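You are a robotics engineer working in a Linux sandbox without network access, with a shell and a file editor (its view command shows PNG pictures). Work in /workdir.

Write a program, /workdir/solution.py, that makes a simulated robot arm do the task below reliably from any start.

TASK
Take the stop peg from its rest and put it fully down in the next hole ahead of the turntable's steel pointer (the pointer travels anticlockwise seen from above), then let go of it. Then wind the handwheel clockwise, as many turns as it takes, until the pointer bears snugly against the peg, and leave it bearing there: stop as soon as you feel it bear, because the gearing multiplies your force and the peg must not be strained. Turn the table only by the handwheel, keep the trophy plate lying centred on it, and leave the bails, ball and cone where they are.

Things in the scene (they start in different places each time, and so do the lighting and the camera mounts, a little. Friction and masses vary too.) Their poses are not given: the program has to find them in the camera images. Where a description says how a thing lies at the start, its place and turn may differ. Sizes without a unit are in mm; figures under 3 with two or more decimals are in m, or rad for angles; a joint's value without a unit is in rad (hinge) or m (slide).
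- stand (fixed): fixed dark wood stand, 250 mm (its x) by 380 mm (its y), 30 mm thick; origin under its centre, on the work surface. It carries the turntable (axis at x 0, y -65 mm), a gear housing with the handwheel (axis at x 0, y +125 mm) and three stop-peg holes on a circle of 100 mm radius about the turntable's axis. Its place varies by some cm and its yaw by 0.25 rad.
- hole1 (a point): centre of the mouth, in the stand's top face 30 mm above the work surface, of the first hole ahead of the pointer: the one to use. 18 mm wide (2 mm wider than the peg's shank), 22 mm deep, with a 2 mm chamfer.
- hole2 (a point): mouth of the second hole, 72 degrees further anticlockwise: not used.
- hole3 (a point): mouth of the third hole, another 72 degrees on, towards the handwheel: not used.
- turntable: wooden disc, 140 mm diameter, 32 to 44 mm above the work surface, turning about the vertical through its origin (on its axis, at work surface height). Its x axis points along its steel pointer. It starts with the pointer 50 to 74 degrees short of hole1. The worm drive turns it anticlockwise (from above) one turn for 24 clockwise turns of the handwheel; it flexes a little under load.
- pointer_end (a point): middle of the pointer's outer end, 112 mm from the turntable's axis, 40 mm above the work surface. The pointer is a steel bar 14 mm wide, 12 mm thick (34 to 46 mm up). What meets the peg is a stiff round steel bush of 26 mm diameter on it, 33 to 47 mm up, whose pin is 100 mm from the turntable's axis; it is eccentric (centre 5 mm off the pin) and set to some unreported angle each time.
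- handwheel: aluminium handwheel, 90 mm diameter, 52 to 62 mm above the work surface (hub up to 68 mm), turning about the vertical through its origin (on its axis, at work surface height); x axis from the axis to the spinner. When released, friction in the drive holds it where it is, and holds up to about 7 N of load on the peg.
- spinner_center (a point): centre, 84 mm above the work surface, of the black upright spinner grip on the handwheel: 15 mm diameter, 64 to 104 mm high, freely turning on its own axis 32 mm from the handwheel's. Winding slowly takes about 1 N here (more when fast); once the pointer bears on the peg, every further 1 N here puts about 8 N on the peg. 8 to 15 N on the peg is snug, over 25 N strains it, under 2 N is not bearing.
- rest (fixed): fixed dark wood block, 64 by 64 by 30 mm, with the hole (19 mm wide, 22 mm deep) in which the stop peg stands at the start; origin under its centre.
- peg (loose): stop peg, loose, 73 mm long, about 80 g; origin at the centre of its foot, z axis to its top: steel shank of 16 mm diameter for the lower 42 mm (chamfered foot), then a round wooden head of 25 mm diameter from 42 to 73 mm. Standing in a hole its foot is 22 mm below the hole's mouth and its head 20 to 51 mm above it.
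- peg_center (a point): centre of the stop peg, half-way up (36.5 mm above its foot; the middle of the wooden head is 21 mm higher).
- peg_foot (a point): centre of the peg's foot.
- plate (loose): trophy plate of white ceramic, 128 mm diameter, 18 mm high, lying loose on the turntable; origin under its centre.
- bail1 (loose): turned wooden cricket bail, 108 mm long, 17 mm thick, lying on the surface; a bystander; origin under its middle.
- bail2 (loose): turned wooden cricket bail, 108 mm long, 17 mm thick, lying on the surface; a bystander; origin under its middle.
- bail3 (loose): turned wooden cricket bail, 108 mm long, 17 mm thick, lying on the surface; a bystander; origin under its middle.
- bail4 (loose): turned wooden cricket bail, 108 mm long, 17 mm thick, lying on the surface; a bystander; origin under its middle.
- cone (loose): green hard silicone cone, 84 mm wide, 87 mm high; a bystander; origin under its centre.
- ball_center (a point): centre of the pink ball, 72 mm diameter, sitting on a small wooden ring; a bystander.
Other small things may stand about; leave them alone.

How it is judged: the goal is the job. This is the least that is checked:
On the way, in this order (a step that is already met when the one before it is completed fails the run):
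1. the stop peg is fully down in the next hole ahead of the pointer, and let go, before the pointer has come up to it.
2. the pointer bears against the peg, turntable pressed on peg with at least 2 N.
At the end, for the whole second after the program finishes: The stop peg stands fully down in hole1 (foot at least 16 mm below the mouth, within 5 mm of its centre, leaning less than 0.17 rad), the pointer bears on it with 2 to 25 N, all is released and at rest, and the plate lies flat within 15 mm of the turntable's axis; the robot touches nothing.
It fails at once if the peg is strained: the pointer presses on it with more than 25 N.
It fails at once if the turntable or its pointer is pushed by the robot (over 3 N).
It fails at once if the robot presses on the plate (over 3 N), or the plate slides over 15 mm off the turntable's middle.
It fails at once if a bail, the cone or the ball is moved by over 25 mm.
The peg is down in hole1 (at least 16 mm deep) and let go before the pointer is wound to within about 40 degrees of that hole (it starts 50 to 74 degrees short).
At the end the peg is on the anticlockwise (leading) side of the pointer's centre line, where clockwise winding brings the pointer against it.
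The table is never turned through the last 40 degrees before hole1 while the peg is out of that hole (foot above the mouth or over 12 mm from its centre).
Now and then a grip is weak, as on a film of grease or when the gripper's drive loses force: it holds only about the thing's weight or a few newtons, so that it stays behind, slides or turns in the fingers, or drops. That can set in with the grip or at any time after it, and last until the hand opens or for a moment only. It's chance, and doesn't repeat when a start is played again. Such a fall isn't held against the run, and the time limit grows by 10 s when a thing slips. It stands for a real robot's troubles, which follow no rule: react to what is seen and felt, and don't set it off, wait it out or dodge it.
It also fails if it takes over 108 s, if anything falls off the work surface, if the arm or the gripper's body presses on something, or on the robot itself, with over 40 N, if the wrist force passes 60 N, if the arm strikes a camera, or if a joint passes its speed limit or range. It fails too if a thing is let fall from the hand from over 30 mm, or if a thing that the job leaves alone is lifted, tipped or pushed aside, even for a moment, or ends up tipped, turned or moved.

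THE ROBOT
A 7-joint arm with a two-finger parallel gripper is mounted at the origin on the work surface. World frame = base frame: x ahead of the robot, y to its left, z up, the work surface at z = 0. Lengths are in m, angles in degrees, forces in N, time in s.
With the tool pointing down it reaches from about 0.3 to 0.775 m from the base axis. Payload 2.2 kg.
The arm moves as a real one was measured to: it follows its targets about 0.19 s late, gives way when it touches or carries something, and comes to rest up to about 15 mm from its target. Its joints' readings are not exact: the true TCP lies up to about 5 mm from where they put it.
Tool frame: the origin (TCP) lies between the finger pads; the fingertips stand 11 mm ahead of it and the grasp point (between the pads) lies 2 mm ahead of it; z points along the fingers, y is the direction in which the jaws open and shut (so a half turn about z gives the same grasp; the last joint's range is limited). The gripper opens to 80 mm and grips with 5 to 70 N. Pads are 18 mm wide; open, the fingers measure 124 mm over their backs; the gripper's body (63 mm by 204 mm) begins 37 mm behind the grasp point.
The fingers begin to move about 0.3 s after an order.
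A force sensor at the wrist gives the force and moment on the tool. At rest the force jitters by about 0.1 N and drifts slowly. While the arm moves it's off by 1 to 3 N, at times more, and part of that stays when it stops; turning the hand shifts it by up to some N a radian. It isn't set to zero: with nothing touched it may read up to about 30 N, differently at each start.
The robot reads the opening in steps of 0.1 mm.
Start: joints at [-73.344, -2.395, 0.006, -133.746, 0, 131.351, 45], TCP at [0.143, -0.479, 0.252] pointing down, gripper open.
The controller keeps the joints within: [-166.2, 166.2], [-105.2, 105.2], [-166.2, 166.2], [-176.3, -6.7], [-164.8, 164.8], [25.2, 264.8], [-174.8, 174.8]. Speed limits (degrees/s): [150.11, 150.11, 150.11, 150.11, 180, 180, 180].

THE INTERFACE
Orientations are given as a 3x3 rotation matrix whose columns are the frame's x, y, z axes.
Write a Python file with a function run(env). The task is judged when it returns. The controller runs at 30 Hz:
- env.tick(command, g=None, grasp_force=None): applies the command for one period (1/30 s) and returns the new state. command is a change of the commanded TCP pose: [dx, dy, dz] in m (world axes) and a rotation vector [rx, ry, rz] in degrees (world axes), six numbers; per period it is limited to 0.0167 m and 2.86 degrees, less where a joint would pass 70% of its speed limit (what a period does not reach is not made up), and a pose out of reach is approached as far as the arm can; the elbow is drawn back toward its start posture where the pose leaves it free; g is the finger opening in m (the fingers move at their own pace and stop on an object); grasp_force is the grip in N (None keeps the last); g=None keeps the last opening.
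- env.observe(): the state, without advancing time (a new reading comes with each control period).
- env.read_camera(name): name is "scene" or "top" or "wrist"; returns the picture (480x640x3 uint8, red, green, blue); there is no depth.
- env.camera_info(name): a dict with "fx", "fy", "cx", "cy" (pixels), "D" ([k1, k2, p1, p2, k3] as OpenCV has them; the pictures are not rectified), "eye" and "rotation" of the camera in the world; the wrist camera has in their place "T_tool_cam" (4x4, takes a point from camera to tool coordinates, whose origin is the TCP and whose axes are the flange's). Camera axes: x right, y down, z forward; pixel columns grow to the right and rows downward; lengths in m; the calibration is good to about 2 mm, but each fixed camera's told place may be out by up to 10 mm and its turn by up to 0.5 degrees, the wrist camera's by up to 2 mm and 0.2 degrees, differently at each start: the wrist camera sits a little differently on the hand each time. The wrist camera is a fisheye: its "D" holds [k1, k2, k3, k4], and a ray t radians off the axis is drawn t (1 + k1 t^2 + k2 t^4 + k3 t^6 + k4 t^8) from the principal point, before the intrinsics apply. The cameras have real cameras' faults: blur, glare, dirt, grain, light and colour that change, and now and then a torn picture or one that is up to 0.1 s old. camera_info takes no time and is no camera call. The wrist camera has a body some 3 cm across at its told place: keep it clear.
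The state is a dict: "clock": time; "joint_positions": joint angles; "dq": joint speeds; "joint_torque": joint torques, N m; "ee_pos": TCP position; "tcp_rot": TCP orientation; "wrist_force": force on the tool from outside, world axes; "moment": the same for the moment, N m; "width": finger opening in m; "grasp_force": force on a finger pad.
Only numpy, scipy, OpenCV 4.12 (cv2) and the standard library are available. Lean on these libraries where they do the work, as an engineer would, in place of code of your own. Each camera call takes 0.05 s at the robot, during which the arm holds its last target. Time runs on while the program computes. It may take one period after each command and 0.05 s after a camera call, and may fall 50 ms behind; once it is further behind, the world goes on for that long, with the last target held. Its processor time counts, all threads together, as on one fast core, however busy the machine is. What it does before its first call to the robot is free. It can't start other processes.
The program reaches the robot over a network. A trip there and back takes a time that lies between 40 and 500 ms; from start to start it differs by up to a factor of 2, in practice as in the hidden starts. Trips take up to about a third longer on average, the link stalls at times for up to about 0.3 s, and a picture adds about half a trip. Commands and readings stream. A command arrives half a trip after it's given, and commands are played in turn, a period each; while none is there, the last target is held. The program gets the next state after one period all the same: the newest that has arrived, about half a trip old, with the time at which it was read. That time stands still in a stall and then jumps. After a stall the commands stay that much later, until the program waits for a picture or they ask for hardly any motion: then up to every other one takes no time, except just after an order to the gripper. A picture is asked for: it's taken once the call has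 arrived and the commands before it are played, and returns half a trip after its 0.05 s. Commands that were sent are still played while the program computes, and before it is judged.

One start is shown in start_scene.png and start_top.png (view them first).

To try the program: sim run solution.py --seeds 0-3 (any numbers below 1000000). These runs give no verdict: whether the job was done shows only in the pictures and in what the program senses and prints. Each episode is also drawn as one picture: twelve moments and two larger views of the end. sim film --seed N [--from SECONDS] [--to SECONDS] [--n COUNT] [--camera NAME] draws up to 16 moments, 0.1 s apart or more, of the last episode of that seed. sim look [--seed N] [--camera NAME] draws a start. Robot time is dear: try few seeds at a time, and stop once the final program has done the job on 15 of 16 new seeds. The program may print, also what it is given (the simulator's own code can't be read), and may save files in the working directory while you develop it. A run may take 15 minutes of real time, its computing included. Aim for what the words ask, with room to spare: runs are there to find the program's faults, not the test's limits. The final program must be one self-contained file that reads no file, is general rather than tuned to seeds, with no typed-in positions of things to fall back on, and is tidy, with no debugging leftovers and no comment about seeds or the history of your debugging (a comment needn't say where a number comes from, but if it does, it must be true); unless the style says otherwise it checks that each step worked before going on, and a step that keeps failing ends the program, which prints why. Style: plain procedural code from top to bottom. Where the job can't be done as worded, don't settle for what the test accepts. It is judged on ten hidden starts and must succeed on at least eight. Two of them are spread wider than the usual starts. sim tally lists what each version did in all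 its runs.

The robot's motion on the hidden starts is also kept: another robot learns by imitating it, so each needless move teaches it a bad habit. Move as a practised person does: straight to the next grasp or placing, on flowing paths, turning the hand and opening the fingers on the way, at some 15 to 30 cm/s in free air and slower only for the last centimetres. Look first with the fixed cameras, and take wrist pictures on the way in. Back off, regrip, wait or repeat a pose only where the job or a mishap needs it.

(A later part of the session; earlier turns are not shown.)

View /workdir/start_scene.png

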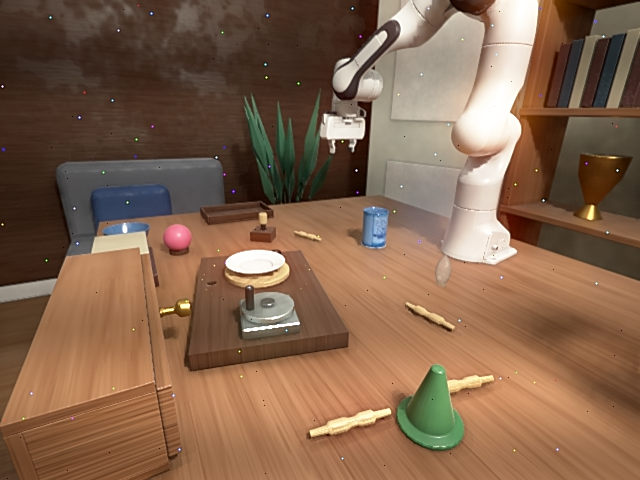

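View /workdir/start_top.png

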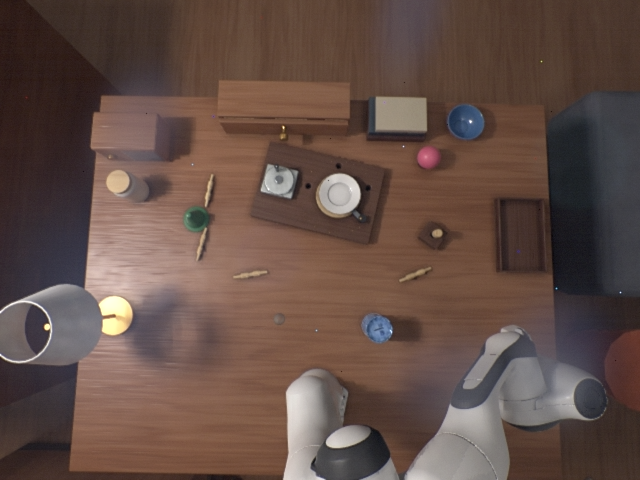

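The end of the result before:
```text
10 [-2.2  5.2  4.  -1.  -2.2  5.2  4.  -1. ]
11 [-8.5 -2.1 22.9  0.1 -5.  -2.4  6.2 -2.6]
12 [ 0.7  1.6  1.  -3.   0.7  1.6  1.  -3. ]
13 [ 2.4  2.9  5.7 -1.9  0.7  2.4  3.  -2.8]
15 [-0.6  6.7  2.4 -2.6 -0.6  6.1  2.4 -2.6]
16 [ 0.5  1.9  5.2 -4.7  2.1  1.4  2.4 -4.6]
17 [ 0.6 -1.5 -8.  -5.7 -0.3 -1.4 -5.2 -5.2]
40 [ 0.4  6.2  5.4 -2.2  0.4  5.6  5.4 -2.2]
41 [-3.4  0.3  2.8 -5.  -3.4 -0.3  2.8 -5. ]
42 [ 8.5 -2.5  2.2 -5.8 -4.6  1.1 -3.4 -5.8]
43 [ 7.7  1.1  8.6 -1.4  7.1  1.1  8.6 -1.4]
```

```bash
cd /workdir && cat vis.py
```

```bash
cd /workdir && cat mot.py task.py; cat a.py st.py; sim tally
```

```text
"""Put the stop peg into the hole ahead of the turntable's pointer, then wind the pointer up against it.

The fixed cameras give the rough layout. One wrist picture on the way in to each of the peg, the hole and
the spinner gives the exact place. The peg is lowered by feel. The handwheel is wound briskly up to just
short of where the pointer is seen to meet the peg, and from there slowly, until the drive is felt to load.
"""
from types import SimpleNamespace

import cv2
import numpy as np
from scipy.spatial.transform import Rotation

# The things, in metres. Places on the stand are in the stand's frame.
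STAND_HALF = np.array([0.125, 0.190])
TABLE_AXIS = np.array([0.0, -0.065])
WHEEL_AXIS = np.array([0.0, 0.125])
HOLE_ANGLES = np.radians([-60.0, 12.0, 84.0])
HOLE_CIRCLE = 0.100
MOUTH_Z, FOOT_Z = 0.030, 0.008               # a hole's mouth and its bottom
HEAD_R, HEAD_Z = 0.0125, (0.050, 0.081)      # the peg's head, with the peg down in a hole
SHANK_R, BUSH_R = 0.008, 0.013
SPINNER_R, SPINNER_Z = 0.0075, (0.064, 0.104)
CRANK, GEAR = 0.032, 24
HEAD_TO_FOOT = 0.0575                        # from the middle of the head
ANY_WINDING = GEAR * np.radians([33, 67])    # what the handwheel may have to be turned, from any start
UP = np.array([0, 0, 1.0])


class GiveUp(Exception):
    """A step keeps failing."""


# ---------------------------------------------------------------- geometry

def unit(angle):
    return np.stack([np.cos(angle), np.sin(angle)], -1)


def bearing(xy):
    return np.arctan2(xy[..., 1], xy[..., 0])


def wrap(angle):
    return (angle + np.pi) % (2 * np.pi) - np.pi


def turned(xy, angle):
    return np.asarray(xy) @ np.array([unit(angle), unit(angle + np.pi / 2)])


def at(xy, z):
    """Points in the plane, put at height z."""
    xy = np.asarray(xy)
    return np.concatenate([xy, np.broadcast_to(z, xy.shape[:-1])[..., None]], -1)


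def grid(centre, half, step):
    nx, ny = np.round(np.broadcast_to(half, 2) / step).astype(int)
    return np.moveaxis(np.mgrid[-nx:nx + 1, -ny:ny + 1], 0, -1) * step + centre


def on_stand(stand, xy):
    return stand[:2] + turned(xy, stand[2])


def over_stand(stand, xy, margin=0.0):
    return (np.abs(turned(xy - stand[:2], -stand[2])) < STAND_HALF + margin).all(-1)


def holes_of(stand):
    return on_stand(stand, TABLE_AXIS + HOLE_CIRCLE * unit(HOLE_ANGLES))


# ---------------------------------------------------------------- pictures

def make_view(picture, info, tcp, tool):
    """A picture as log colours (so that contrast doesn't depend on the light) with its camera."""
    colour = np.log(cv2.GaussianBlur(picture.astype(np.float32), (0, 0), 0.8) + 10)
    view = SimpleNamespace(**info, colour=colour, grey=colour.mean(2), fisheye="T_tool_cam" in info)
    spread = np.sqrt(np.abs(cv2.blur(view.grey ** 2, (71, 71)) - cv2.blur(view.grey, (71, 71)) ** 2))
    view.plain_edge = np.clip(0.45 * spread, 0.03, 0.25)     # the contrast to expect of an edge: less under glare
    if view.fisheye:
        view.eye = tcp + tool @ view.T_tool_cam[:3, 3]
        view.rotation = tool @ view.T_tool_cam[:3, :3]
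    return view


def project(view, points):
    x, y, z = np.moveaxis((points - view.eye) @ view.rotation, -1, 0)
    if view.fisheye:
        r = np.hypot(x, y) + 1e-12
        t = np.arctan2(r, z)
        scale = t * np.polyval(np.r_[view.D[::-1], 1], t * t) / r
        u, v = x * scale, y * scale
    else:
        k1, k2, p1, p2, k3 = view.D
        x, y = x / z, y / z
        r2 = x * x + y * y
        scale = np.polyval([k3, k2, k1, 1], r2)
        u = x * scale + 2 * p1 * x * y + p2 * (r2 + 2 * x * x)
        v = y * scale + 2 * p2 * x * y + p1 * (r2 + 2 * y * y)
    return np.stack([view.fx * u + view.cx, view.fy * v + view.cy], -1).astype(np.float32)


def sample(view, image, points):
    """The image's values at a two-dimensional array of world points."""
    return cv2.remap(image, project(view, points), None, cv2.INTER_LINEAR, borderMode=cv2.BORDER_REPLICATE)


# An outline is an array with a row for each of its points: the place (3), the outward normal (3),
# and how the inside's colour stands out from the outside's (3), which is one of these:
LIGHT, DARK, OTHER = np.full(3, 1 / 3), np.full(3, -1 / 3), np.zeros(3)
PALE_WOOD, STEEL = np.array([-1.3, 3.1, -1.4]), np.array([-1.0, 0, 1.0])


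def circle(xy, radius, z, shade, angles=np.radians(np.arange(0, 360, 15))):
    return np.c_[at(xy + radius * unit(angles), z), at(unit(angles), 0), np.tile(shade, (len(angles), 1))]


def cylinder(view, xy, radius, heights, shade):
    """Silhouette of an upright cylinder: near half of the lower rim, far half of the upper, two sides."""
    near = bearing(view.eye[:2] - xy)
    half = np.radians(np.arange(-75, 76, 15))
    sides = [circle(xy, radius, z, shade, near + np.radians([-88, 88])) for z in np.linspace(*heights, 7)]
    return np.vstack([circle(xy, radius, heights[0], shade, near + half),
                      circle(xy, radius, heights[1], shade, near + np.pi + half), *sides])


def outline_fit(view, outline, shifts, gap):
    """How well the picture shows the outline (1 at best), for each of the shifts."""
    points = outline[:, :3] + shifts[:, None]
    across = gap * outline[:, 3:6]
    step = sample(view, view.colour, points - across) - sample(view, view.colour, points + across)
    shade = outline[:, 6:]
    contrast = np.where(shade.any(1), (step * shade).sum(-1), np.linalg.norm(step, axis=-1))
    plain_edge = sample(view, view.plain_edge, points.mean(0, keepdims=True)).mean()
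    return (contrast / (np.abs(contrast) + plain_edge)).mean(1)


def locate(view, outline_at, guess, reach, pixel=0.0008):
    """Where within reach of the guess outline_at(xy) fits best, coarse to fine, and how well."""
    for half, step, gap in ((reach, 1.5 * pixel, 2 * pixel), (2 * pixel, pixel / 4, 1.3 * pixel)):
        shifts = grid((0, 0), half, step).reshape(-1, 2)
        fit = outline_fit(view, outline_at(guess), at(shifts, 0), gap)
        guess = guess + shifts[fit.argmax()]
    return guess, fit.max()


def hole_outline(xy):
    return circle(xy, 0.0095, MOUTH_Z - 0.0015, DARK)


def head_outline(view, xy):
    return cylinder(view, xy, HEAD_R, (HEAD_Z[0], HEAD_Z[1] - 0.003), PALE_WOOD)


def standing_peg_outline(view, xy):
    """The head, the lit face on its top, and the near rim of the hole."""
    near = bearing(view.eye[:2] - xy) + np.radians(np.arange(-70, 71, 10))
    face = circle(xy, 0.0115, HEAD_Z[1] - 0.0015, LIGHT)
    return np.vstack([head_outline(view, xy), face, circle(xy, 0.0105, MOUTH_Z - 0.001, DARK, near)])


def lying_peg_outline(xy, yaw, z):
    """A peg on its side, with the middle of its head at xy and z, and its head end towards yaw."""
    rows = [(u, side * HEAD_R, 0, side, *PALE_WOOD) for u in np.linspace(-0.013, 0.013, 7) for side in (-1, 1)]
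    rows += [(end * 0.0155, v, end, 0, *PALE_WOOD) for v in np.linspace(-0.009, 0.009, 6) for end in (-1, 1)]
    rows += [(u, side * SHANK_R, 0, side, *STEEL) for u in np.linspace(-0.055, -0.019, 8) for side in (-1, 1)]
    rows = np.array(rows)
    heights = z + 0.1 * rows[:, 0]     # it slopes down to its foot
    return np.c_[at(xy + turned(rows[:, :2], yaw), heights), at(turned(rows[:, 2:4], yaw), 0), rows[:, 4:]]


def spinner_outline(view, xy):
    cap = circle(xy, 0.003, SPINNER_Z[1], LIGHT, np.radians(np.arange(0, 360, 30)))
    return np.vstack([cylinder(view, xy, SPINNER_R, (SPINNER_Z[0] + 0.003, SPINNER_Z[1]), DARK), cap])


def wheel_outline(xy):
    rim = circle(xy, 0.045, 0.062, OTHER, np.radians(np.arange(0, 360, 10)))
    return np.vstack([rim, circle(xy, 0.0115, 0.068, OTHER)])


def stand_outline(stand):
    rows = [hole_outline(xy)[::2] for xy in holes_of(stand)]
    for normal in unit(np.radians([0, 90, 180, 270])):
        edge = (normal + np.linspace(-0.95, 0.95, 20)[:, None] * normal[::-1]) * STAND_HALF
        facing = np.tile(np.r_[turned(normal, stand[2]), 0, DARK], (len(edge), 1))
        rows.append(np.c_[at(on_stand(stand, edge), MOUTH_Z), facing])
    return np.vstack(rows)


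# ---------------------------------------------------------------- finding the things

def find_stand(top):
    """The stand's x, y and yaw, and how well it fits: a dark board with a pale plate and gear housing."""
    places, patch = grid((0.55, 0), (0.40, 0.60), 0.005), grid((0, 0), (0.20, 0.23), 0.005)
    red, _, blue = cv2.split(sample(top, top.colour, at(places, 0.04)))
    matches = []
    for yaw in np.arange(-0.72, 0.73, 0.04):
        local = turned(patch, -yaw)
        pale = (np.abs(local - WHEEL_AXIS) < 0.048).all(-1) | (np.linalg.norm(local - TABLE_AXIS, axis=-1) < 0.066)
        board = (np.abs(local) < STAND_HALF).all(-1) & ~pale
        match = (0.75 * cv2.matchTemplate(blue - 0.6 * red, np.float32(pale), cv2.TM_CCOEFF_NORMED)
                 + 0.25 * cv2.matchTemplate(-red, np.float32(board), cv2.TM_CCOEFF_NORMED))
        _, best, _, (col, row) = cv2.minMaxLoc(match)
        matches.append((best, *(places[row, col] - patch[0, 0]), yaw))
    match, x, y, rough_yaw = max(matches)
    fits = []
    for yaw in rough_yaw + np.arange(-0.08, 0.081, 0.01):
        xy, fit = locate(top, lambda p: stand_outline(np.r_[p, yaw]), np.array([x, y]), 0.014, 0.0025)
        fits.append((fit, *xy, yaw))
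    return np.array(max(fits)[1:]), match


def peg_likeness(view, places):
    """For each place: is there a light head over a dark block on the lighter work surface?"""
    near = bearing(view.eye[:2] - places)[:, None]

    def ring(radius, degrees, z):
        points = at(places[:, None] + radius * unit(near + np.radians(degrees)), z)
        return sample(view, view.colour, points)[..., :2].mean(-1)

    head = ring(0.005, [0, 90, 180, 270], 0.070).mean(1)
    block = ring(0.024, np.arange(-100, 101, 25), MOUTH_Z)
    surface = ring(0.056, np.arange(-135, 136, 22.5), 0)
    return np.minimum(head - np.percentile(block, 85, axis=1),
                      1.5 * (np.percentile(surface, 30, axis=1) - block.mean(1)))


def find_peg(top, scene, stand):
    """About where the peg stands in its rest."""
    places = grid((0.5, 0), (0.30, 0.62), 0.004)
    plan = sample(top, top.grey, at(places, 0.072))
    blobs = cv2.GaussianBlur(plan, (0, 0), 1.5) - cv2.GaussianBlur(plan, (0, 0), 5)
    blobs[over_stand(stand, places, 0.02)] = -1
    blobs[blobs < cv2.dilate(blobs, np.ones((7, 7)))] = -1
    order = np.argsort(-blobs, axis=None)[:30]
    spots, score = places.reshape(-1, 2)[order], blobs.ravel()[order]
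    for view, reach, step, weight in ((top, 0.004, 0.002, 1.0), (scene, 0.028, 0.004, 0.4)):
        around = spots[:, None] + grid((0, 0), reach, step).reshape(-1, 2)
        score += weight * peg_likeness(view, around.reshape(-1, 2)).reshape(len(spots), -1).max(1)
    return spots[score.argmax()]


def find_spinner(view, axis, reach, pixel):
    """The spinner's place, searched for all round the handwheel's axis, and how well it fits."""
    gap = 2 * pixel
    shifts = at(grid((0, 0), reach, gap).reshape(-1, 2), 0)
    rough = []
    for xy in axis + CRANK * unit(np.radians(np.arange(0, 360, 10))):
        fit = outline_fit(view, spinner_outline(view, xy), shifts, gap)
        rough.append((fit.max(), *(xy + shifts[fit.argmax(), :2])))
    return locate(view, lambda xy: spinner_outline(view, xy), np.array(max(rough)[1:]), gap, pixel)


def find_standing_peg(view, guess, reach):
    """The place of a peg that stands in a hole, and how well it fits."""
    return locate(view, lambda xy: standing_peg_outline(view, xy), guess, reach)


def find_lying_peg(view, stand, around, reach):
    """The head's place and the yaw of a peg that lies on the work surface or the stand, and how well it fits."""
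    places = grid(around, reach + 0.02, 0.002)
    places = at(places, 0.014 + MOUTH_Z * over_stand(stand, places))
    plan = sample(view, view.colour @ np.float32(PALE_WOOD), places)
    blobs = cv2.GaussianBlur(plan, (0, 0), 3) - cv2.GaussianBlur(plan, (0, 0), 8)
    blobs[blobs < cv2.dilate(blobs, np.ones((9, 9)))] = -1
    shifts = at(grid((0, 0), 0.006, 0.002).reshape(-1, 2), 0)
    _, rough_yaw, x, y, z = max(
        (outline_fit(view, lying_peg_outline(spot[:2], yaw, spot[2]), shifts, 0.002).max(), yaw, *spot)
        for spot in places.reshape(-1, 3)[np.argsort(-blobs, axis=None)[:15]]
        for yaw in np.radians(np.arange(0, 360, 10)))
    fits = []
    for yaw in rough_yaw + np.radians(np.arange(-8, 9, 2)):
        xy, fit = locate(view, lambda p: lying_peg_outline(p, yaw, z), np.array([x, y]), 0.007, 0.001)
        fits.append((fit, yaw, *xy))
    fit, yaw, x, y = max(fits)
    return (np.array([x, y, z]), yaw), fit


def find_handwheel(view, stand):
    """The handwheel's axis and the spinner's place, and how well the spinner fits."""
    axis, _ = locate(view, wheel_outline, on_stand(stand, WHEEL_AXIS), 0.013)
    spinner, fit = find_spinner(view, axis, 0.003, 0.0007)
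    return (axis, spinner), fit


def find_holes(view, stand):
    """The places of the first two holes, and how well the first one fits."""
    first, second = holes_of(stand)[:2]
    shift, _ = locate(view, lambda d: np.vstack([hole_outline(first + d), hole_outline(second + d)]),
                      np.zeros(2), 0.022, 0.0012)
    hole1, fit1 = locate(view, hole_outline, first + shift, 0.006)
    hole2, fit2 = locate(view, hole_outline, second + hole1 - first, 0.008)
    return (hole1, hole2 if fit2 > 0.35 else second + hole1 - first), fit1


def find_winding(view, hole1, hole2):
    """The least and the greatest turn of the handwheel that may bring the pointer's bush up to the peg.
    The bush is a round of steel set off-centre on a brass pin; the two holes give the axis and the scale."""
    half = (HOLE_ANGLES[1] - HOLE_ANGLES[0]) / 2
    scale = np.linalg.norm(hole2 - hole1) / (2 * HOLE_CIRCLE * np.sin(half))
    hole_angle = bearing(hole2 - hole1) - np.pi / 2 - half
    axis = hole1 - scale * HOLE_CIRCLE * unit(hole_angle)

    angles = hole_angle - np.radians(np.arange(42, 84, 0.25))
    pins = (axis + np.arange(0.096, 0.1041, 0.0005)[:, None, None] * unit(angles)).reshape(-1, 2)
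    yellow = view.colour @ np.float32([0.75, 0.75, -1.2])
    around = unit(np.radians(np.arange(0, 360, 45)))
    inner, outer = (sample(view, yellow, at(pins[:, None] + r * around, 0.048)) for r in (0.0015, 0.0055))
    brass = np.percentile(inner, 25, axis=1) - np.percentile(outer, 75, axis=1)
    if brass.max() < 0.15:
        return ANY_WINDING

    pin = pins[brass.argmax()]
    offsets = np.vstack([r * unit(np.radians(np.arange(0, 360, 5))) for r in (0.0045, 0.005, 0.0055)])
    fit = outline_fit(view, circle(pin, BUSH_R, 0.047, OTHER), at(offsets, 0), 0.0012)
    bushes = (pin + offsets[fit > fit.max() - 0.05] - axis) / scale
    radius, apart = np.linalg.norm(bushes, axis=1), BUSH_R + SHANK_R
    touching = np.arccos((radius ** 2 + HOLE_CIRCLE ** 2 - apart ** 2) / (2 * radius * HOLE_CIRCLE))
    turns = GEAR * (wrap(hole_angle - bearing(bushes)) - touching)
    return np.array([turns.min(), turns.max()])


def find_peg_in_hand(view, foot, upright):
    """How far the held peg sits sideways and upwards of where it was gripped (foot and axis in the
    tool frame), and how well its head fits there."""
    ahead = np.cross([0, 1, 0], upright)
    frame = np.c_[ahead, np.cross(upright, ahead), upright]
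    seen = SimpleNamespace(**vars(view))
    seen.eye = (view.T_tool_cam[:3, 3] - foot) @ frame + (0, 0, FOOT_Z)
    seen.rotation = frame.T @ view.T_tool_cam[:3, :3]
    outline = head_outline(seen, np.zeros(2))
    outline[:, 6:] = OTHER
    shifts = np.insert(grid((0, 0), (0.004, 0.022), 0.0004).reshape(-1, 2), 0, 0, axis=1)
    fit = outline_fit(seen, outline, shifts, 0.0007)
    _, sideways, upwards = shifts[fit.argmax()]
    return (sideways * frame[:, 1], upwards), fit.max()
```

```text


# ---------------------------------------------------------------- moving the arm

DT = 1 / 30
LAG_TICKS = 8         # from giving a command to reading its effect
PICTURE_AGE = 0.06    # how much older a picture is than the state that comes with it
LINKS = [(0, 0.333, 0), (0, 0, -90), (0, 0.316, 90), (0.0825, 0, 90),     # modified Denavit-Hartenberg a, d, alpha
         (-0.0825, 0.384, -90), (0, 0, 90), (0.088, 0, 90)]
FLANGE_TO_TCP = 0.101
# The arm's stiffness and dry friction, fitted to its free motion.
FLANGE_STIFFNESS = np.diag([457, 457, 457, 12, 12, 12])
JOINT_STIFFNESS = np.diag([25, 18, 56, 16, 38, 26, 11.5])
JOINT_FRICTION = np.array([0.85, 1.23, 0.81, 0.73, 0.81, 0.74, 0.32])
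DAMPING_TIME = 0.11   # the damping holds the arm back by its speed times this
INERTIA_TIME = 0.006  # and its inertia by its acceleration times this
ELBOW_RETURN = 0.9    # per second, of the third joint towards zero
SAG = np.array([0, 0, 0.003])


def jacobian(joints, beyond_flange):
    rotation, origin, axes, origins = np.eye(3), np.zeros(3), [], []
    twists = Rotation.from_euler("XZ", np.c_[np.array(LINKS)[:, 2], joints], degrees=True).as_matrix()
    for (a, d, _), twist in zip(LINKS, twists):
        origin = origin + a * rotation[:, 0]
        rotation = rotation @ twist
        origin = origin + d * rotation[:, 2]
        axes.append(rotation[:, 2])
        origins.append(origin)
    point = origin + (0.107 + beyond_flange) * rotation[:, 2]
    return np.vstack([np.cross(axes, point - np.array(origins)).T, np.transpose(axes)])


def pointing_down(yaw):
    return Rotation.from_euler("xz", [np.pi, yaw])


def start_arm(env):
    state = env.observe()
    pos, rot = state["ee_pos"].copy(), Rotation.from_matrix(state["tcp_rot"])
    return SimpleNamespace(env=env, state=state, pos=pos, rot=rot, sent_pos=pos, sent_rot=rot, past=[pos] * 20,
                           trim=np.zeros(3), smooth=np.zeros(3), sliding=np.zeros(7), opening=None, grip=None)


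def step(arm, pos, rot, servo=(1, 1, 1), push=(0, 0, 0)):
    """One period towards a pose. The command leads the pose by what inertia, damping, joint friction and the
    force to push with would hold back. The error that is left is integrated away along the axes servo selects."""
    past = np.array(arm.past)
    speed = np.ptp(past, axis=0) / (len(past) * DT)
    gain = 1.3 * np.asarray(servo) / (1 + (speed / 0.02) ** 2 + (np.linalg.norm(speed) / 0.05) ** 2)
    trim_step = gain * DT * np.clip(past[-LAG_TICKS] - arm.state["ee_pos"], -0.006, 0.006)
    arm.trim = np.clip(arm.trim + trim_step, -0.015, 0.015)

    joints = arm.state["joint_positions"]
    at_tcp, at_flange = jacobian(joints, FLANGE_TO_TCP), jacobian(joints, 0)
    motion = np.r_[pos - arm.pos, (rot * arm.rot.inv()).as_rotvec()]
    elbow = -np.eye(7)[2] * np.radians(joints[2]) * ELBOW_RETURN * DT
    travel = elbow + np.linalg.pinv(at_tcp) @ (motion + np.r_[trim_step, 0, 0, 0] - at_tcp @ elbow)
    arm.sliding += (np.sign(travel) - arm.sliding) * np.minimum(np.abs(travel) / 0.002, 0.35)
    stiffness = at_flange.T @ FLANGE_STIFFNESS @ at_flange + JOINT_STIFFNESS
    torque = 0.9 * JOINT_FRICTION * arm.sliding + push @ at_tcp[:3]
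    lead = at_tcp @ np.linalg.solve(stiffness, torque) + motion * DAMPING_TIME / DT
    speeding_up = 0.6 * (motion[:3] - arm.smooth)
    arm.smooth += speeding_up
    lead[:3] += np.clip(speeding_up / DT ** 2, -1.5, 1.5) * INERTIA_TIME

    move_by = pos + SAG + arm.trim + lead[:3] - arm.sent_pos
    turn_by = (Rotation.from_rotvec(lead[3:]) * rot * arm.sent_rot.inv()).as_rotvec(degrees=True)
    move_by /= max(1, np.linalg.norm(move_by) / 0.016)
    turn_by /= max(1, np.linalg.norm(turn_by) / 2.7)
    arm.state = arm.env.tick(np.r_[move_by, turn_by], arm.opening, arm.grip)
    arm.sent_pos = arm.sent_pos + move_by
    arm.sent_rot = Rotation.from_rotvec(turn_by, degrees=True) * arm.sent_rot
    arm.pos, arm.rot, arm.past = pos, rot, arm.past[1:] + [pos]


def ease(t):
    t = np.clip(t, 0, 1)
    return t ** 3 * (10 - 15 * t + 6 * t * t)


def move(arm, *waypoints, rot=None, speed=0.25, servo=(1, 1, 1), until=None):
    """Flow through the waypoints, each leg setting in before the last has ended, and turn the hand
    during the last. Returns True if until(state) cut it short."""
    start, start_rot = arm.pos, arm.rot
    turn = np.zeros(3) if rot is None else (rot * start_rot.inv()).as_rotvec()
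    if abs(arm.state["joint_positions"][6] - np.degrees(turn[2])) > 180:
        turn *= 1 - 2 * np.pi / np.linalg.norm(turn)     # the last joint must go the long way round
    legs = np.diff([start, *waypoints], axis=0)
    lengths = np.linalg.norm(legs, axis=1)
    times = 0.45 + lengths / speed
    times[-1] = max(times[-1], np.linalg.norm(turn) / 0.7)
    begins = np.r_[0, np.cumsum(times[:-1] - 0.55 * np.minimum(times[:-1], times[1:]))]
    t, pace, stopping = 0.0, 1.0, False
    while t < (begins + times).max() and pace > 0:
        t += pace * DT
        done = ease((t - begins) / times)
        step(arm, start + done @ legs, Rotation.from_rotvec(done[-1] * turn) * start_rot, servo)
        stopping = stopping or bool(until and until(arm.state))
        pace -= 0.125 * stopping
    return stopping


def go_over(arm, xy, height, rot, until=None):
    """Go to that height over xy, rising first if the hand is low."""
    rise = [at(arm.pos[:2], height)] if arm.pos[2] < height - 0.015 else []
    return move(arm, *rise, at(xy, height), rot=rot, until=until)


def hold(arm, seconds, servo=(0, 0, 0), until=None):
    """Stay, for that long or until(state). Returns the mean wrist force of the last few readings."""
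    forces = [arm.state["wrist_force"]]
    for _ in range(round(seconds / DT)):
        if until and until(arm.state):
            break
        step(arm, arm.pos, arm.rot, servo)
        forces.append(arm.state["wrist_force"])
    return np.mean(forces[-6:], axis=0)


def tcp_velocity(state):
    return jacobian(state["joint_positions"], FLANGE_TO_TCP)[:3] @ np.radians(state["dq"])


def look(arm, camera="wrist"):
    if camera == "wrist":
        hold(arm, 0.6, until=lambda state: np.linalg.norm(tcp_velocity(state)) < 0.035)
    picture = arm.env.read_camera(camera)
    arm.state, arm.past = arm.env.observe(), arm.past[LAG_TICKS:] + [arm.pos] * LAG_TICKS
    tcp = arm.state["ee_pos"] - PICTURE_AGE * tcp_velocity(arm.state)
    return make_view(picture, arm.env.camera_info(camera), tcp, arm.state["tcp_rot"])


def measure(arm, find, least_fit, camera="wrist"):
    """What find(view) reports, from a further picture if it fits badly. Returns (None, view) if it never fits."""
    for _ in range(3):
        view = look(arm, camera)
        found, fit = find(view)
        if fit > least_fit:
            return found, view
    return None, view


def close_hand(arm, force):
    """Close the fingers. Returns whether they grip firmly."""
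    arm.opening, arm.grip = 0.0, force
    hold(arm, 0.5, (1, 1, 1))
    hold(arm, 1.2, until=lambda state: state["grasp_force"] > 0.7 * force or state["width"] < 0.004)
    return arm.state["grasp_force"] > 0.7 * force


def open_hand(arm, opening):
    clear = min(arm.state["width"] + 0.008, opening - 0.002)
    arm.opening = opening
    hold(arm, 3.0, until=lambda state: state["width"] > clear)
    if arm.state["width"] <= clear:
        raise GiveUp("the fingers do not open")


def report(arm, text):
    print(f"{arm.state['clock']:.1f} s: {text}")


# ---------------------------------------------------------------- the peg

PEG_GRIP_Z, PEG_HOVER_Z = 0.066, 0.131
PEG_OPENING, PEG_GRIP, SWINGING_GRIP = 0.050, 40, 10


def peg_lost(state):
    return state["width"] < 0.018


def peg_gripped(arm):
    if close_hand(arm, PEG_GRIP) and 0.023 < arm.state["width"] < 0.027:
        return True
    open_hand(arm, PEG_OPENING)
    return False


def look_for_standing_peg(arm, job, guess, reach, least_fit=0.29):
    arm.opening = PEG_OPENING
    go_over(arm, guess, PEG_HOVER_Z, job.hand)
    return measure(arm, lambda view: find_standing_peg(view, guess, reach), least_fit)[0]


def grip_standing_peg(arm, peg):
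    """Grip the peg by its head. Returns its foot and axis in the tool frame, or None if the grip is bad."""
    if arm.pos[2] > 0.110:
        move(arm, at(peg, 0.110), at(peg, PEG_GRIP_Z), speed=0.08)
    if not peg_gripped(arm):
        return None
    tcp, tool = arm.state["ee_pos"], arm.state["tcp_rot"]
    return (at(peg, FOOT_Z) - tcp) @ tool, UP @ tool


def grip_lying_peg(arm, job, head, yaw):
    """Grip the fallen peg's head from above, its foot away from the camera. Returns whether it is held."""
    low_half_width = 0.08 if head[2] < MOUTH_Z else 0.03     # of the hand, below the plate's rim
    across = head[:2] + np.linspace(-low_half_width, low_half_width, 17)[:, None] * unit(yaw + np.pi / 2)
    if np.linalg.norm(across - on_stand(job.stand, TABLE_AXIS), axis=1).min() < 0.085:
        raise GiveUp("the fallen peg lies too near the plate to be gripped")
    middle = bearing(head) + np.pi / 4     # the hand's yaw with the last joint at zero
    hand = pointing_down(middle + np.clip(wrap(yaw - middle), -2.9, 2.9))
    arm.opening = 0.040
    go_over(arm, head[:2], 0.125, hand)
    found, _ = measure(arm, lambda view: find_lying_peg(view, job.stand, head[:2], 0.02), 0.33)
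    head = head if found is None else found[0]
    free = arm.state["wrist_force"]
    if move(arm, head + 0.05 * UP, head + 0.002 * UP, speed=0.05,
            until=lambda state: state["wrist_force"][2] - free[2] > 8):
        move(arm, head + 0.1 * UP)
        raise GiveUp("something is in the way of gripping the fallen peg")
    return peg_gripped(arm)


def right_peg(arm, job):
    """Swing the peg upright between the pads by pushing its foot against the side of the stand.
    Returns its foot and axis in the tool frame, or None if it slips, or misses the stand and is laid down again."""
    heading = job.stand[2] + np.pi / 2 + 0.2     # a little aslant, for the last joint's sake
    wall, inward = on_stand(job.stand, (-0.09, -STAND_HALF[1])), at(unit(heading), 0)
    level = pointing_down(heading - np.pi)

    def pivot(share):
        height = np.interp(share, [0, 0.45, 0.75, 1], [0.051, 0.053, 0.062, 0.068])     # the foot stays low
        return at(wall, height) - (SHANK_R + 0.045 * (1 - share)) * inward

    def tilted(share):
        return Rotation.from_rotvec(np.radians(42) * share * np.cross(UP, inward)) * level

    if go_over(arm, pivot(0)[:2], PEG_HOVER_Z, level, peg_lost):
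        return None
    move(arm, pivot(0), rot=tilted(1), speed=0.05)
    arm.grip = SWINGING_GRIP
    hold(arm, 0.4, (1, 1, 1))
    for share in np.linspace(0, 1, 90):
        step(arm, pivot(share), tilted(1))
    forces = []
    for share in ease(np.linspace(1, 0, 90)):
        step(arm, pivot(1), tilted(share))
        forces.append(arm.state["wrist_force"] @ inward)
    hold(arm, 0.6, (1, 1, 1))
    arm.grip = PEG_GRIP
    move(arm, arm.pos - 0.008 * inward)
    free = hold(arm, 0.4) @ inward
    if peg_lost(arm.state):
        return None
    if free - np.median(forces[45:]) < 0.6:
        move(arm, at(arm.pos[:2] - 0.06 * inward[:2], 0.03), speed=0.06)
        open_hand(arm, PEG_OPENING)
        return None
    return HEAD_TO_FOOT * UP, -UP


def lower_peg(arm, aim, foot):
    """Lower the peg's foot at aim, giving way to the hole's chamfer, until it stands firmly on something."""
    free = hold(arm, DT, (1, 1, 1))
    reach = arm.rot.apply(foot)
    start, height = arm.pos[:2] + reach[:2], arm.pos[2] + reach[2]
    force, speed, lined_up, firm = np.zeros(3), 0.0, False, 0.0
    for t in np.arange(DT, 7, DT):
        state = arm.state
        actual = state["ee_pos"] + state["tcp_rot"] @ foot
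        force += 0.3 * (state["wrist_force"] - free - force)
        enough_force, enough_time = (2.0, 0.1) if actual[2] < FOOT_Z + 0.003 else (7.0, 0.8)
        firm = firm + DT if force[2] > enough_force else 0.0
        if firm > enough_time or actual[2] < FOOT_Z - 0.005 or peg_lost(state):
            break
        near = actual[2] < MOUTH_Z + 0.018
        lined_up = lined_up or t > 2 or (near and np.linalg.norm(actual[:2] - aim) < 0.0013)
        if force[2] > 1.5:
            aim = aim + np.clip(force[:2], -3, 3) * 0.002 * DT
        wanted = np.clip(3.5 * (height - MOUTH_Z - 0.005), 0.03 * lined_up, 0.12)
        speed = min(wanted, speed + 0.5 * DT, 0.006 * (9 - force[2]), max(3 * (height - FOOT_Z + 0.003), 0.01))
        height -= speed * DT
        reach += 0.15 * (state["tcp_rot"] @ foot - reach)
        step(arm, at(start + (aim - start) * ease(t / 0.5), height) - reach, arm.rot, (1, 1, 0))
    arm.pos = at(arm.pos[:2], max(arm.pos[2], arm.state["ee_pos"][2] - 0.002))     # stop pressing


def foot_as_seen(view, foot, upright):
    """The held peg's foot in the tool frame, allowing for a slide between the pads."""
    (sideways, upwards), fit = find_peg_in_hand(view, foot, upright)
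    if fit < 0.4:
        return foot
    return foot + sideways + (abs(upwards) > 0.004) * upwards * upright


def carry_peg(arm, job):
    """Bring the gripped peg over hole1. Returns False if it slips from the fingers, or if the grip
    weakens while the peg is still in its rest: then it is set down there again."""
    start = arm.pos

    def grip_fails(state):
        in_rest = np.linalg.norm(arm.pos - at(job.rest, PEG_GRIP_Z)) < 0.015
        return peg_lost(state) or (in_rest and state["grasp_force"] < 0.5 * PEG_GRIP)

    if not go_over(arm, holes_of(job.stand)[0], PEG_HOVER_Z, job.hand, grip_fails):
        return True
    if not peg_lost(arm.state):
        move(arm, start)
        open_hand(arm, PEG_OPENING)
    return False


def put_peg_in_hole(arm, job, foot, upright):
    """Put the gripped peg fully down in hole1 and let go. Returns False if the grip fails first."""
    # Should the peg stop on the rim, it has turned between the pads, which only lets it err along the tool's x.
    for allowance in (0, 0, 0.005, -0.005, 0.010, -0.010):
        if not carry_peg(arm, job):
            return False
        holes, view = measure(arm, lambda view: find_holes(view, job.stand), 0.35)
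        if holes is None:
            raise GiveUp("the hole ahead of the pointer can't be seen")
        job.stand[:2] += holes[0] - holes_of(job.stand)[0]
        job.winding = find_winding(view, *holes)
        if peg_lost(arm.state):
            return False
        lower_peg(arm, holes[0], foot_as_seen(view, foot, upright) + (allowance, 0, 0))
        view = look(arm)
        if peg_lost(arm.state):
            return False
        depth = MOUTH_Z - (arm.state["ee_pos"] + arm.state["tcp_rot"] @ foot_as_seen(view, foot, upright))[2]
        report(arm, f"the peg is {1000 * depth:.0f} mm down in the hole")
        if depth > 0.016:
            open_hand(arm, PEG_OPENING)
            return True
    raise GiveUp("the peg does not go into the hole")


def look_for_slipped_peg(arm, job):
    """Where the peg has got to: ("hole", place), ("rest", place) or ("fallen", (head, yaw))."""
    hole, here = holes_of(job.stand)[0], arm.pos[:2]
    arm.opening = PEG_OPENING
    if np.linalg.norm(here - hole) < 0.015 and look_for_standing_peg(arm, job, hole, 0.002) is not None:
        return "hole", hole
    if np.linalg.norm(here - job.rest) < 0.1:
        place = look_for_standing_peg(arm, job, job.rest, 0.006)
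        if place is not None:
            return "rest", place
    move(arm, at(arm.pos[:2], 0.20))
    view = look(arm)
    if find_standing_peg(view, job.rest, 0.008)[1] > 0.3:
        place = look_for_standing_peg(arm, job, job.rest, 0.006)
        if place is not None:
            return "rest", place
    holes, fit = find_holes(view, job.stand)
    if fit > 0.4:
        job.stand[:2] += holes[0] - hole
    lying, fit = find_lying_peg(view, job.stand, arm.pos[:2], 0.2)
    if fit < 0.33:
        raise GiveUp("the fallen peg can't be found")
    return "fallen", lying


def place_peg(arm, job, spot):
    """Take the peg from its rest, which is at about spot, and leave it standing in hole1."""
    job.rest = look_for_standing_peg(arm, job, spot, 0.032, least_fit=0.22)
    if job.rest is None:
        raise GiveUp("the peg can't be found")
    job.stand[:2] += job.rest - spot     # the top camera's error is much the same for both
    where, place = "rest", job.rest
    for _ in range(5):
        if where == "rest":
            grip = grip_standing_peg(arm, place)
        else:
            grip = grip_lying_peg(arm, job, *place) and right_peg(arm, job)
        if grip and put_peg_in_hole(arm, job, *grip):
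            return
        report(arm, "the grip on the peg failed")
        set_down_again = grip and where == "rest" and np.allclose(arm.pos, at(place, PEG_GRIP_Z))
        if not set_down_again:
            where, place = look_for_slipped_peg(arm, job)
        if where == "hole":
            return
    raise GiveUp("the peg keeps slipping from the fingers")


# ---------------------------------------------------------------- the handwheel

SPINNER_GRIP_Z, SPINNER_HOVER_Z = 0.090, 0.150
SPINNER_OPENING, SPINNER_GRIP = 0.045, 40
WINDING_YAW = -0.45                         # keeps the hand's long side across the arm's reach
FAST, SLOW, CREEP = 2.8, 0.4, 0.05          # rad/s at the handwheel
FEELING_MARGIN = 0.7                        # rad of slow winding before the earliest that the pointer may arrive
USUAL_DRAG = np.array([1.05, 0.95, 0, 0])   # at the spinner: friction, N per rad/s, the sensor's x and y offset
SNUG = 1.3                                  # N at the spinner on top of the drag: some 10 N on the peg


def spinner_lost(state):
    return not 0.012 < state["width"] < 0.018 or state["grasp_force"] < 0.3 * SPINNER_GRIP


def grip_spinner(arm, job, guess):
    """Go to the spinner and grip it. Returns the handwheel's angle and the wrist force before the grip."""
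    arm.opening = SPINNER_OPENING
    go_over(arm, guess, SPINNER_HOVER_Z, pointing_down(WINDING_YAW))
    found, _ = measure(arm, lambda view: find_handwheel(view, job.stand), 0.22)
    if found is None:
        raise GiveUp("the spinner can't be seen")
    axis, spinner = found
    move(arm, at(spinner, 0.128), at(spinner, SPINNER_GRIP_Z), speed=0.08)
    free = hold(arm, 0.1, (1, 1, 1))
    close_hand(arm, SPINNER_GRIP)
    return bearing(spinner - axis), free


def fit_drag(record, wound):
    """The drive's drag, fitted to the winding that lies too far back for the pointer to have borne in it."""
    record = np.array(record)
    record = record[(record[:, 0] < wound - 0.5) & (record[:, 3] > 0.1)]
    angle, force, terms = record[:, 0], record[:, 1], record[:, 2:]
    weight = np.exp((angle - wound) / 6) / (0.5 + terms[:, 1])
    rows = np.vstack([terms * weight[:, None], 0.3 * np.eye(4)])
    return np.linalg.lstsq(rows, np.r_[force * weight, 0.3 * USUAL_DRAG], rcond=None)[0]


def wind(arm, job, wheel):
    """Wind clockwise until the pointer bears. Returns the load felt, or None if the grip on the spinner fails."""
    centre = arm.state["ee_pos"][:2] - CRANK * unit(wheel.start - wheel.wound)     # refined as the crank leads the hand
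    arm.pos = at(arm.state["ee_pos"][:2], arm.pos[2])
    feel_from = job.winding[0] - FEELING_MARGIN
    asked, rate, loads = wheel.wound, 0.0, [0.0] * 6
    while True:
        state = arm.state
        crank = state["ee_pos"][:2] - centre
        stray = np.linalg.norm(crank) - CRANK
        if spinner_lost(state) or abs(stray) > 0.008:
            return None
        turn = wrap(wheel.start - bearing(crank) - wheel.wound)
        wheel.wound += turn
        centre += min(1.5 * abs(turn), 0.2) * stray * unit(bearing(crank))

        ahead = unit(bearing(crank) - np.pi / 2)
        force = (wheel.free - state["wrist_force"])[:2] @ ahead
        terms = np.r_[1, tcp_velocity(state)[:2] @ ahead / CRANK, ahead]
        wheel.record.append(np.r_[wheel.wound, force, terms])
        loads.append(force - terms @ fit_drag(wheel.record, wheel.wound))
        load = np.mean(loads[-6:])
        if wheel.wound > feel_from and load > SNUG:
            return load
        if wheel.wound > job.winding[1] + 3:
            raise GiveUp("the pointer has not met the peg where it should")
        if asked - wheel.wound > 5 or state["clock"] > 100:
            raise GiveUp("the handwheel does not turn")

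        if asked < feel_from:
            wanted = min(FAST, np.sqrt(SLOW ** 2 + 5 * (feel_from - asked)))
        else:
            wanted = np.clip(0.36 * (SNUG + 0.1 - load), CREEP, SLOW)
        rate = min(wanted, rate + 4 * DT)
        asked += rate * DT
        angle = wheel.start - asked
        push = at(USUAL_DRAG[1] * rate * unit(angle - np.pi / 2), 0)
        step(arm, at(centre + CRANK * unit(angle), SPINNER_GRIP_Z), arm.rot, (0, 0, 0), push)


def wind_to_peg(arm, job, angle):
    """Wind the pointer up against the peg and let go; angle is about where the spinner is."""
    wheel = SimpleNamespace(start=None, free=None, wound=0.0, record=[])
    for _ in range(5):
        angle, free = grip_spinner(arm, job, on_stand(job.stand, WHEEL_AXIS) + CRANK * unit(angle))
        if wheel.start is None:
            wheel.start, wheel.free = angle, free
        wheel.wound += wrap(wheel.start - angle - wheel.wound)
        load = wind(arm, job, wheel)
        if load is not None:
            report(arm, f"the pointer bears with about {8 * load:.0f} N after {wheel.wound:.2f} rad of winding "
                        f"(contact expected at {job.winding[0]:.2f} to {job.winding[1]:.2f})")
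            open_hand(arm, 0.070)
            move(arm, at(arm.pos[:2], SPINNER_HOVER_Z), servo=(0, 0, 0))
            return
        report(arm, "the grip on the spinner failed")
        if arm.state["width"] > 0.012:
            open_hand(arm, SPINNER_OPENING)
        angle = wheel.start - wheel.wound
    raise GiveUp("the spinner keeps slipping from the fingers")


# ---------------------------------------------------------------- the job

def run(env):
    arm = start_arm(env)
    try:
        scene = look(arm, "scene")
        stand, top = measure(arm, find_stand, 0.35, "top")
        if stand is None:
            raise GiveUp("the stand can't be seen")
        axis = on_stand(stand, WHEEL_AXIS)
        spinner, _ = find_spinner(top, axis, 0.002, 0.0018)
        hand = pointing_down(stand[2] + HOLE_ANGLES[0] - 0.15)     # the camera faces the hole and the pointer
        job = SimpleNamespace(stand=stand, hand=hand, rest=None, winding=ANY_WINDING)
        place_peg(arm, job, find_peg(top, scene, stand))
        wind_to_peg(arm, job, bearing(spinner - axis))
        print("Done.")
    except GiveUp as reason:
        print(f"Stopped: {reason}.")
from ld import *
T=pickle.load(open("truth.pkl","rb"))
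for k in (10,11,12,13,15,16,17,40,41,42,43):
    d=load(k); top=d["V"][1]; h=[t for t in T if t[4]==k and t[0]=="hole"][0][3][0][0]; a=[t for t in T if t[4]==k and t[0]=="spin"][0][3][0]; peg=[t for t in T if t[4]==k and t[0]=="peg"][0]
    o=[]
    for fixed in (0,1):
        if fixed: top.plain_edge=top.plain_edge*0+.25
        st,_=find_stand(top); o+=[*(1e3*(h-holes_of(st)[0]-peg[3]+peg[2])),*(1e3*(a-h-on_stand(st,WHEEL_AXIS)+holes_of(st)[0]))]
    print(k,np.round(o,1))
from ld import *
from dbg import crop
import os
rng=np.random.default_rng(0)
if not os.path.exists("truth.pkl"):
    T=[]
    for k in list(range(10,14))+[15,16,17,19,20,21,23,27,29,30,31,33,40,41,42,43]:
        d=load(k); V=d["V"]; P=d["pics"]; L=d["log"]; st,m=find_stand(V[1]); c=L[P[2]["k"]-1]["des"][:2]; xy,f=find_standing_peg(V[2],c,.028); st[:2]+=xy-c
        T.append(("peg",P[2],c,xy,k))
        hv=[i for i,p in enumerate(P) if p["name"]=="wrist" and abs(p["s"]["ee_pos"][2]-.131)<.008 and np.linalg.norm(p["s"]["ee_pos"][:2]-holes_of(st)[0])<.02 and abs(p["s"]["width"]-.024)<.002]
        if hv:
            h,f=find_holes(V[hv[0]],st); T.append(("hole",P[hv[0]],st.copy(),(h,find_winding(V[hv[0]],*h)),k)); st[:2]+=h[0]-holes_of(st)[0]
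        sv=[i for i,p in enumerate(P) if p["name"]=="wrist" and abs(p["s"]["ee_pos"][2]-.15)<.009]
        if sv: T.append(("spin",P[sv[0]],st.copy(),find_handwheel(V[sv[0]],st)[0],k))
    pickle.dump(T,open("truth.pkl","wb"))
T=pickle.load(open("truth.pkl","rb"))
def view(p,lvl):
    im=p["im"].astype(float); y,x=np.mgrid[:480,:640]; c=(345,290)+rng.normal(0,50,2)
    if lvl:
        lin=(im/255)**2.2; m=np.median(lin[200:340,280:420]); veil=np.exp(-((x-c[0])**2+(y-c[1])**2)/2/110**2)[...,None]*np.array([.9,.95,1.1])*m*lvl
        im=255*((lin+veil)/(1+lvl*.6))**(1/2.2); im=cv2.GaussianBlur(im,(0,0),.7)+rng.normal(0,2,im.shape)
    return make_view(np.clip(im,0,255).astype(np.uint8),p["info"],p["s"]["ee_pos"]-.06*tcp_velocity(p["s"]),p["s"]["tcp_rot"])
np.set_printoptions(precision=2,linewidth=220)
for lvl in (0,2,6):
    R=dict(peg=[],hole=[],spin=[])
    for kind,p,g,t,k in T:
        v=view(p,lvl)
        if kind=="peg":
            xy,f=find_standing_peg(v,g,.032); R[kind].append((1e3*np.linalg.norm(xy-t),f,find_standing_peg(v,g+.09*unit(rng.uniform(0,6.3)),.032)[1]))
        if kind=="hole":
            h,f=find_holes(v,g); w=find_winding(v,*h); R[kind].append((1e3*np.linalg.norm(h[0]-t[0][0]),f,w[0]-t[1][0],w[1]-w[0],find_peg_in_hand(v,np.array([0,0,.0575]),-UP)[0][1]*1e3,find_peg_in_hand(v,np.array([0,0,.0575]),-UP)[1],find_standing_peg(v,h[0],.002)[1]))
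        if kind=="spin":
            (a,s),f=find_handwheel(v,g); R[kind].append((1e3*np.linalg.norm(s-t[1]),f,1e3*np.linalg.norm(a-t[0])))
    for n in R: print(lvl,n); print(np.array(R[n]).T)
d=load(44); v=d["V"][2]; xy,f=find_standing_peg(v,np.array([.4,-.456]),.032); print(xy,f,[find_standing_peg(d["V"][i],np.array([.74,-.316]),.032)[1] for i in (5,6)])
cv2.imwrite("pics/z.png",np.hstack([crop(d["pics"][2]["im"],v,[standing_peg_outline(v,xy)[::s]],project,60,5) for s in (1,200)]))
versions 1-6: 21 runs
version 7, dev.py: 4 runs, on seeds 2-5; peak wrist force 11 N, highest fall 0 mm, largest shift of a thing to be left alone 0 mm
version 8, dev.py: 8 runs, on seeds 6-13; peak wrist force 12 N, highest fall 0 mm, largest shift of a thing to be left alone 0 mm
version 9, dev.py: 4 runs, on seeds 14-17; peak wrist force 2 N, highest fall 57 mm, largest shift of a thing to be left alone 0 mm
version 10, dev.py: 4 runs, on seeds 14-17; peak wrist force 5 N, highest fall 57 mm, largest shift of a thing to be left alone 0 mm
version 11, dev.py: 3 runs, on seeds 14,16,18; peak wrist force 13 N, highest fall 58 mm, largest shift of a thing to be left alone 4 mm
version 12, dev.py: 3 runs, on seeds 19-21; peak wrist force 7 N, highest fall 50 mm, largest shift of a thing to be left alone 0 mm
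version 13, dev.py: 4 runs, on seeds 16,19-20,22; peak wrist force 4 N, highest fall 33 mm, largest shift of a thing to be left alone 0 mm
version 14, dev.py: 4 runs, on seeds 17,19-20,22; peak wrist force 5 N, highest fall 54 mm, largest shift of a thing to be left alone 0 mm
version 15, dev.py: 2 runs, on seeds 23-24; peak wrist force 10 N, highest fall 0 mm, largest shift of a thing to be left alone 0 mm
version 16, dev.py: 2 runs, on seeds 12,25; peak wrist force 8 N, highest fall 0 mm, largest shift of a thing to be left alone 0 mm
version 17, solution.py: 8 runs, on seeds 100-107; peak wrist force 9 N, highest fall 0 mm, largest shift of a thing to be left alone 10 mm
version 18, dev.py: 1 runs, on seeds 102; peak wrist force 9 N, highest fall 0 mm, largest shift of a thing to be left alone 25 mm
The program as it stands hasn't run.
```

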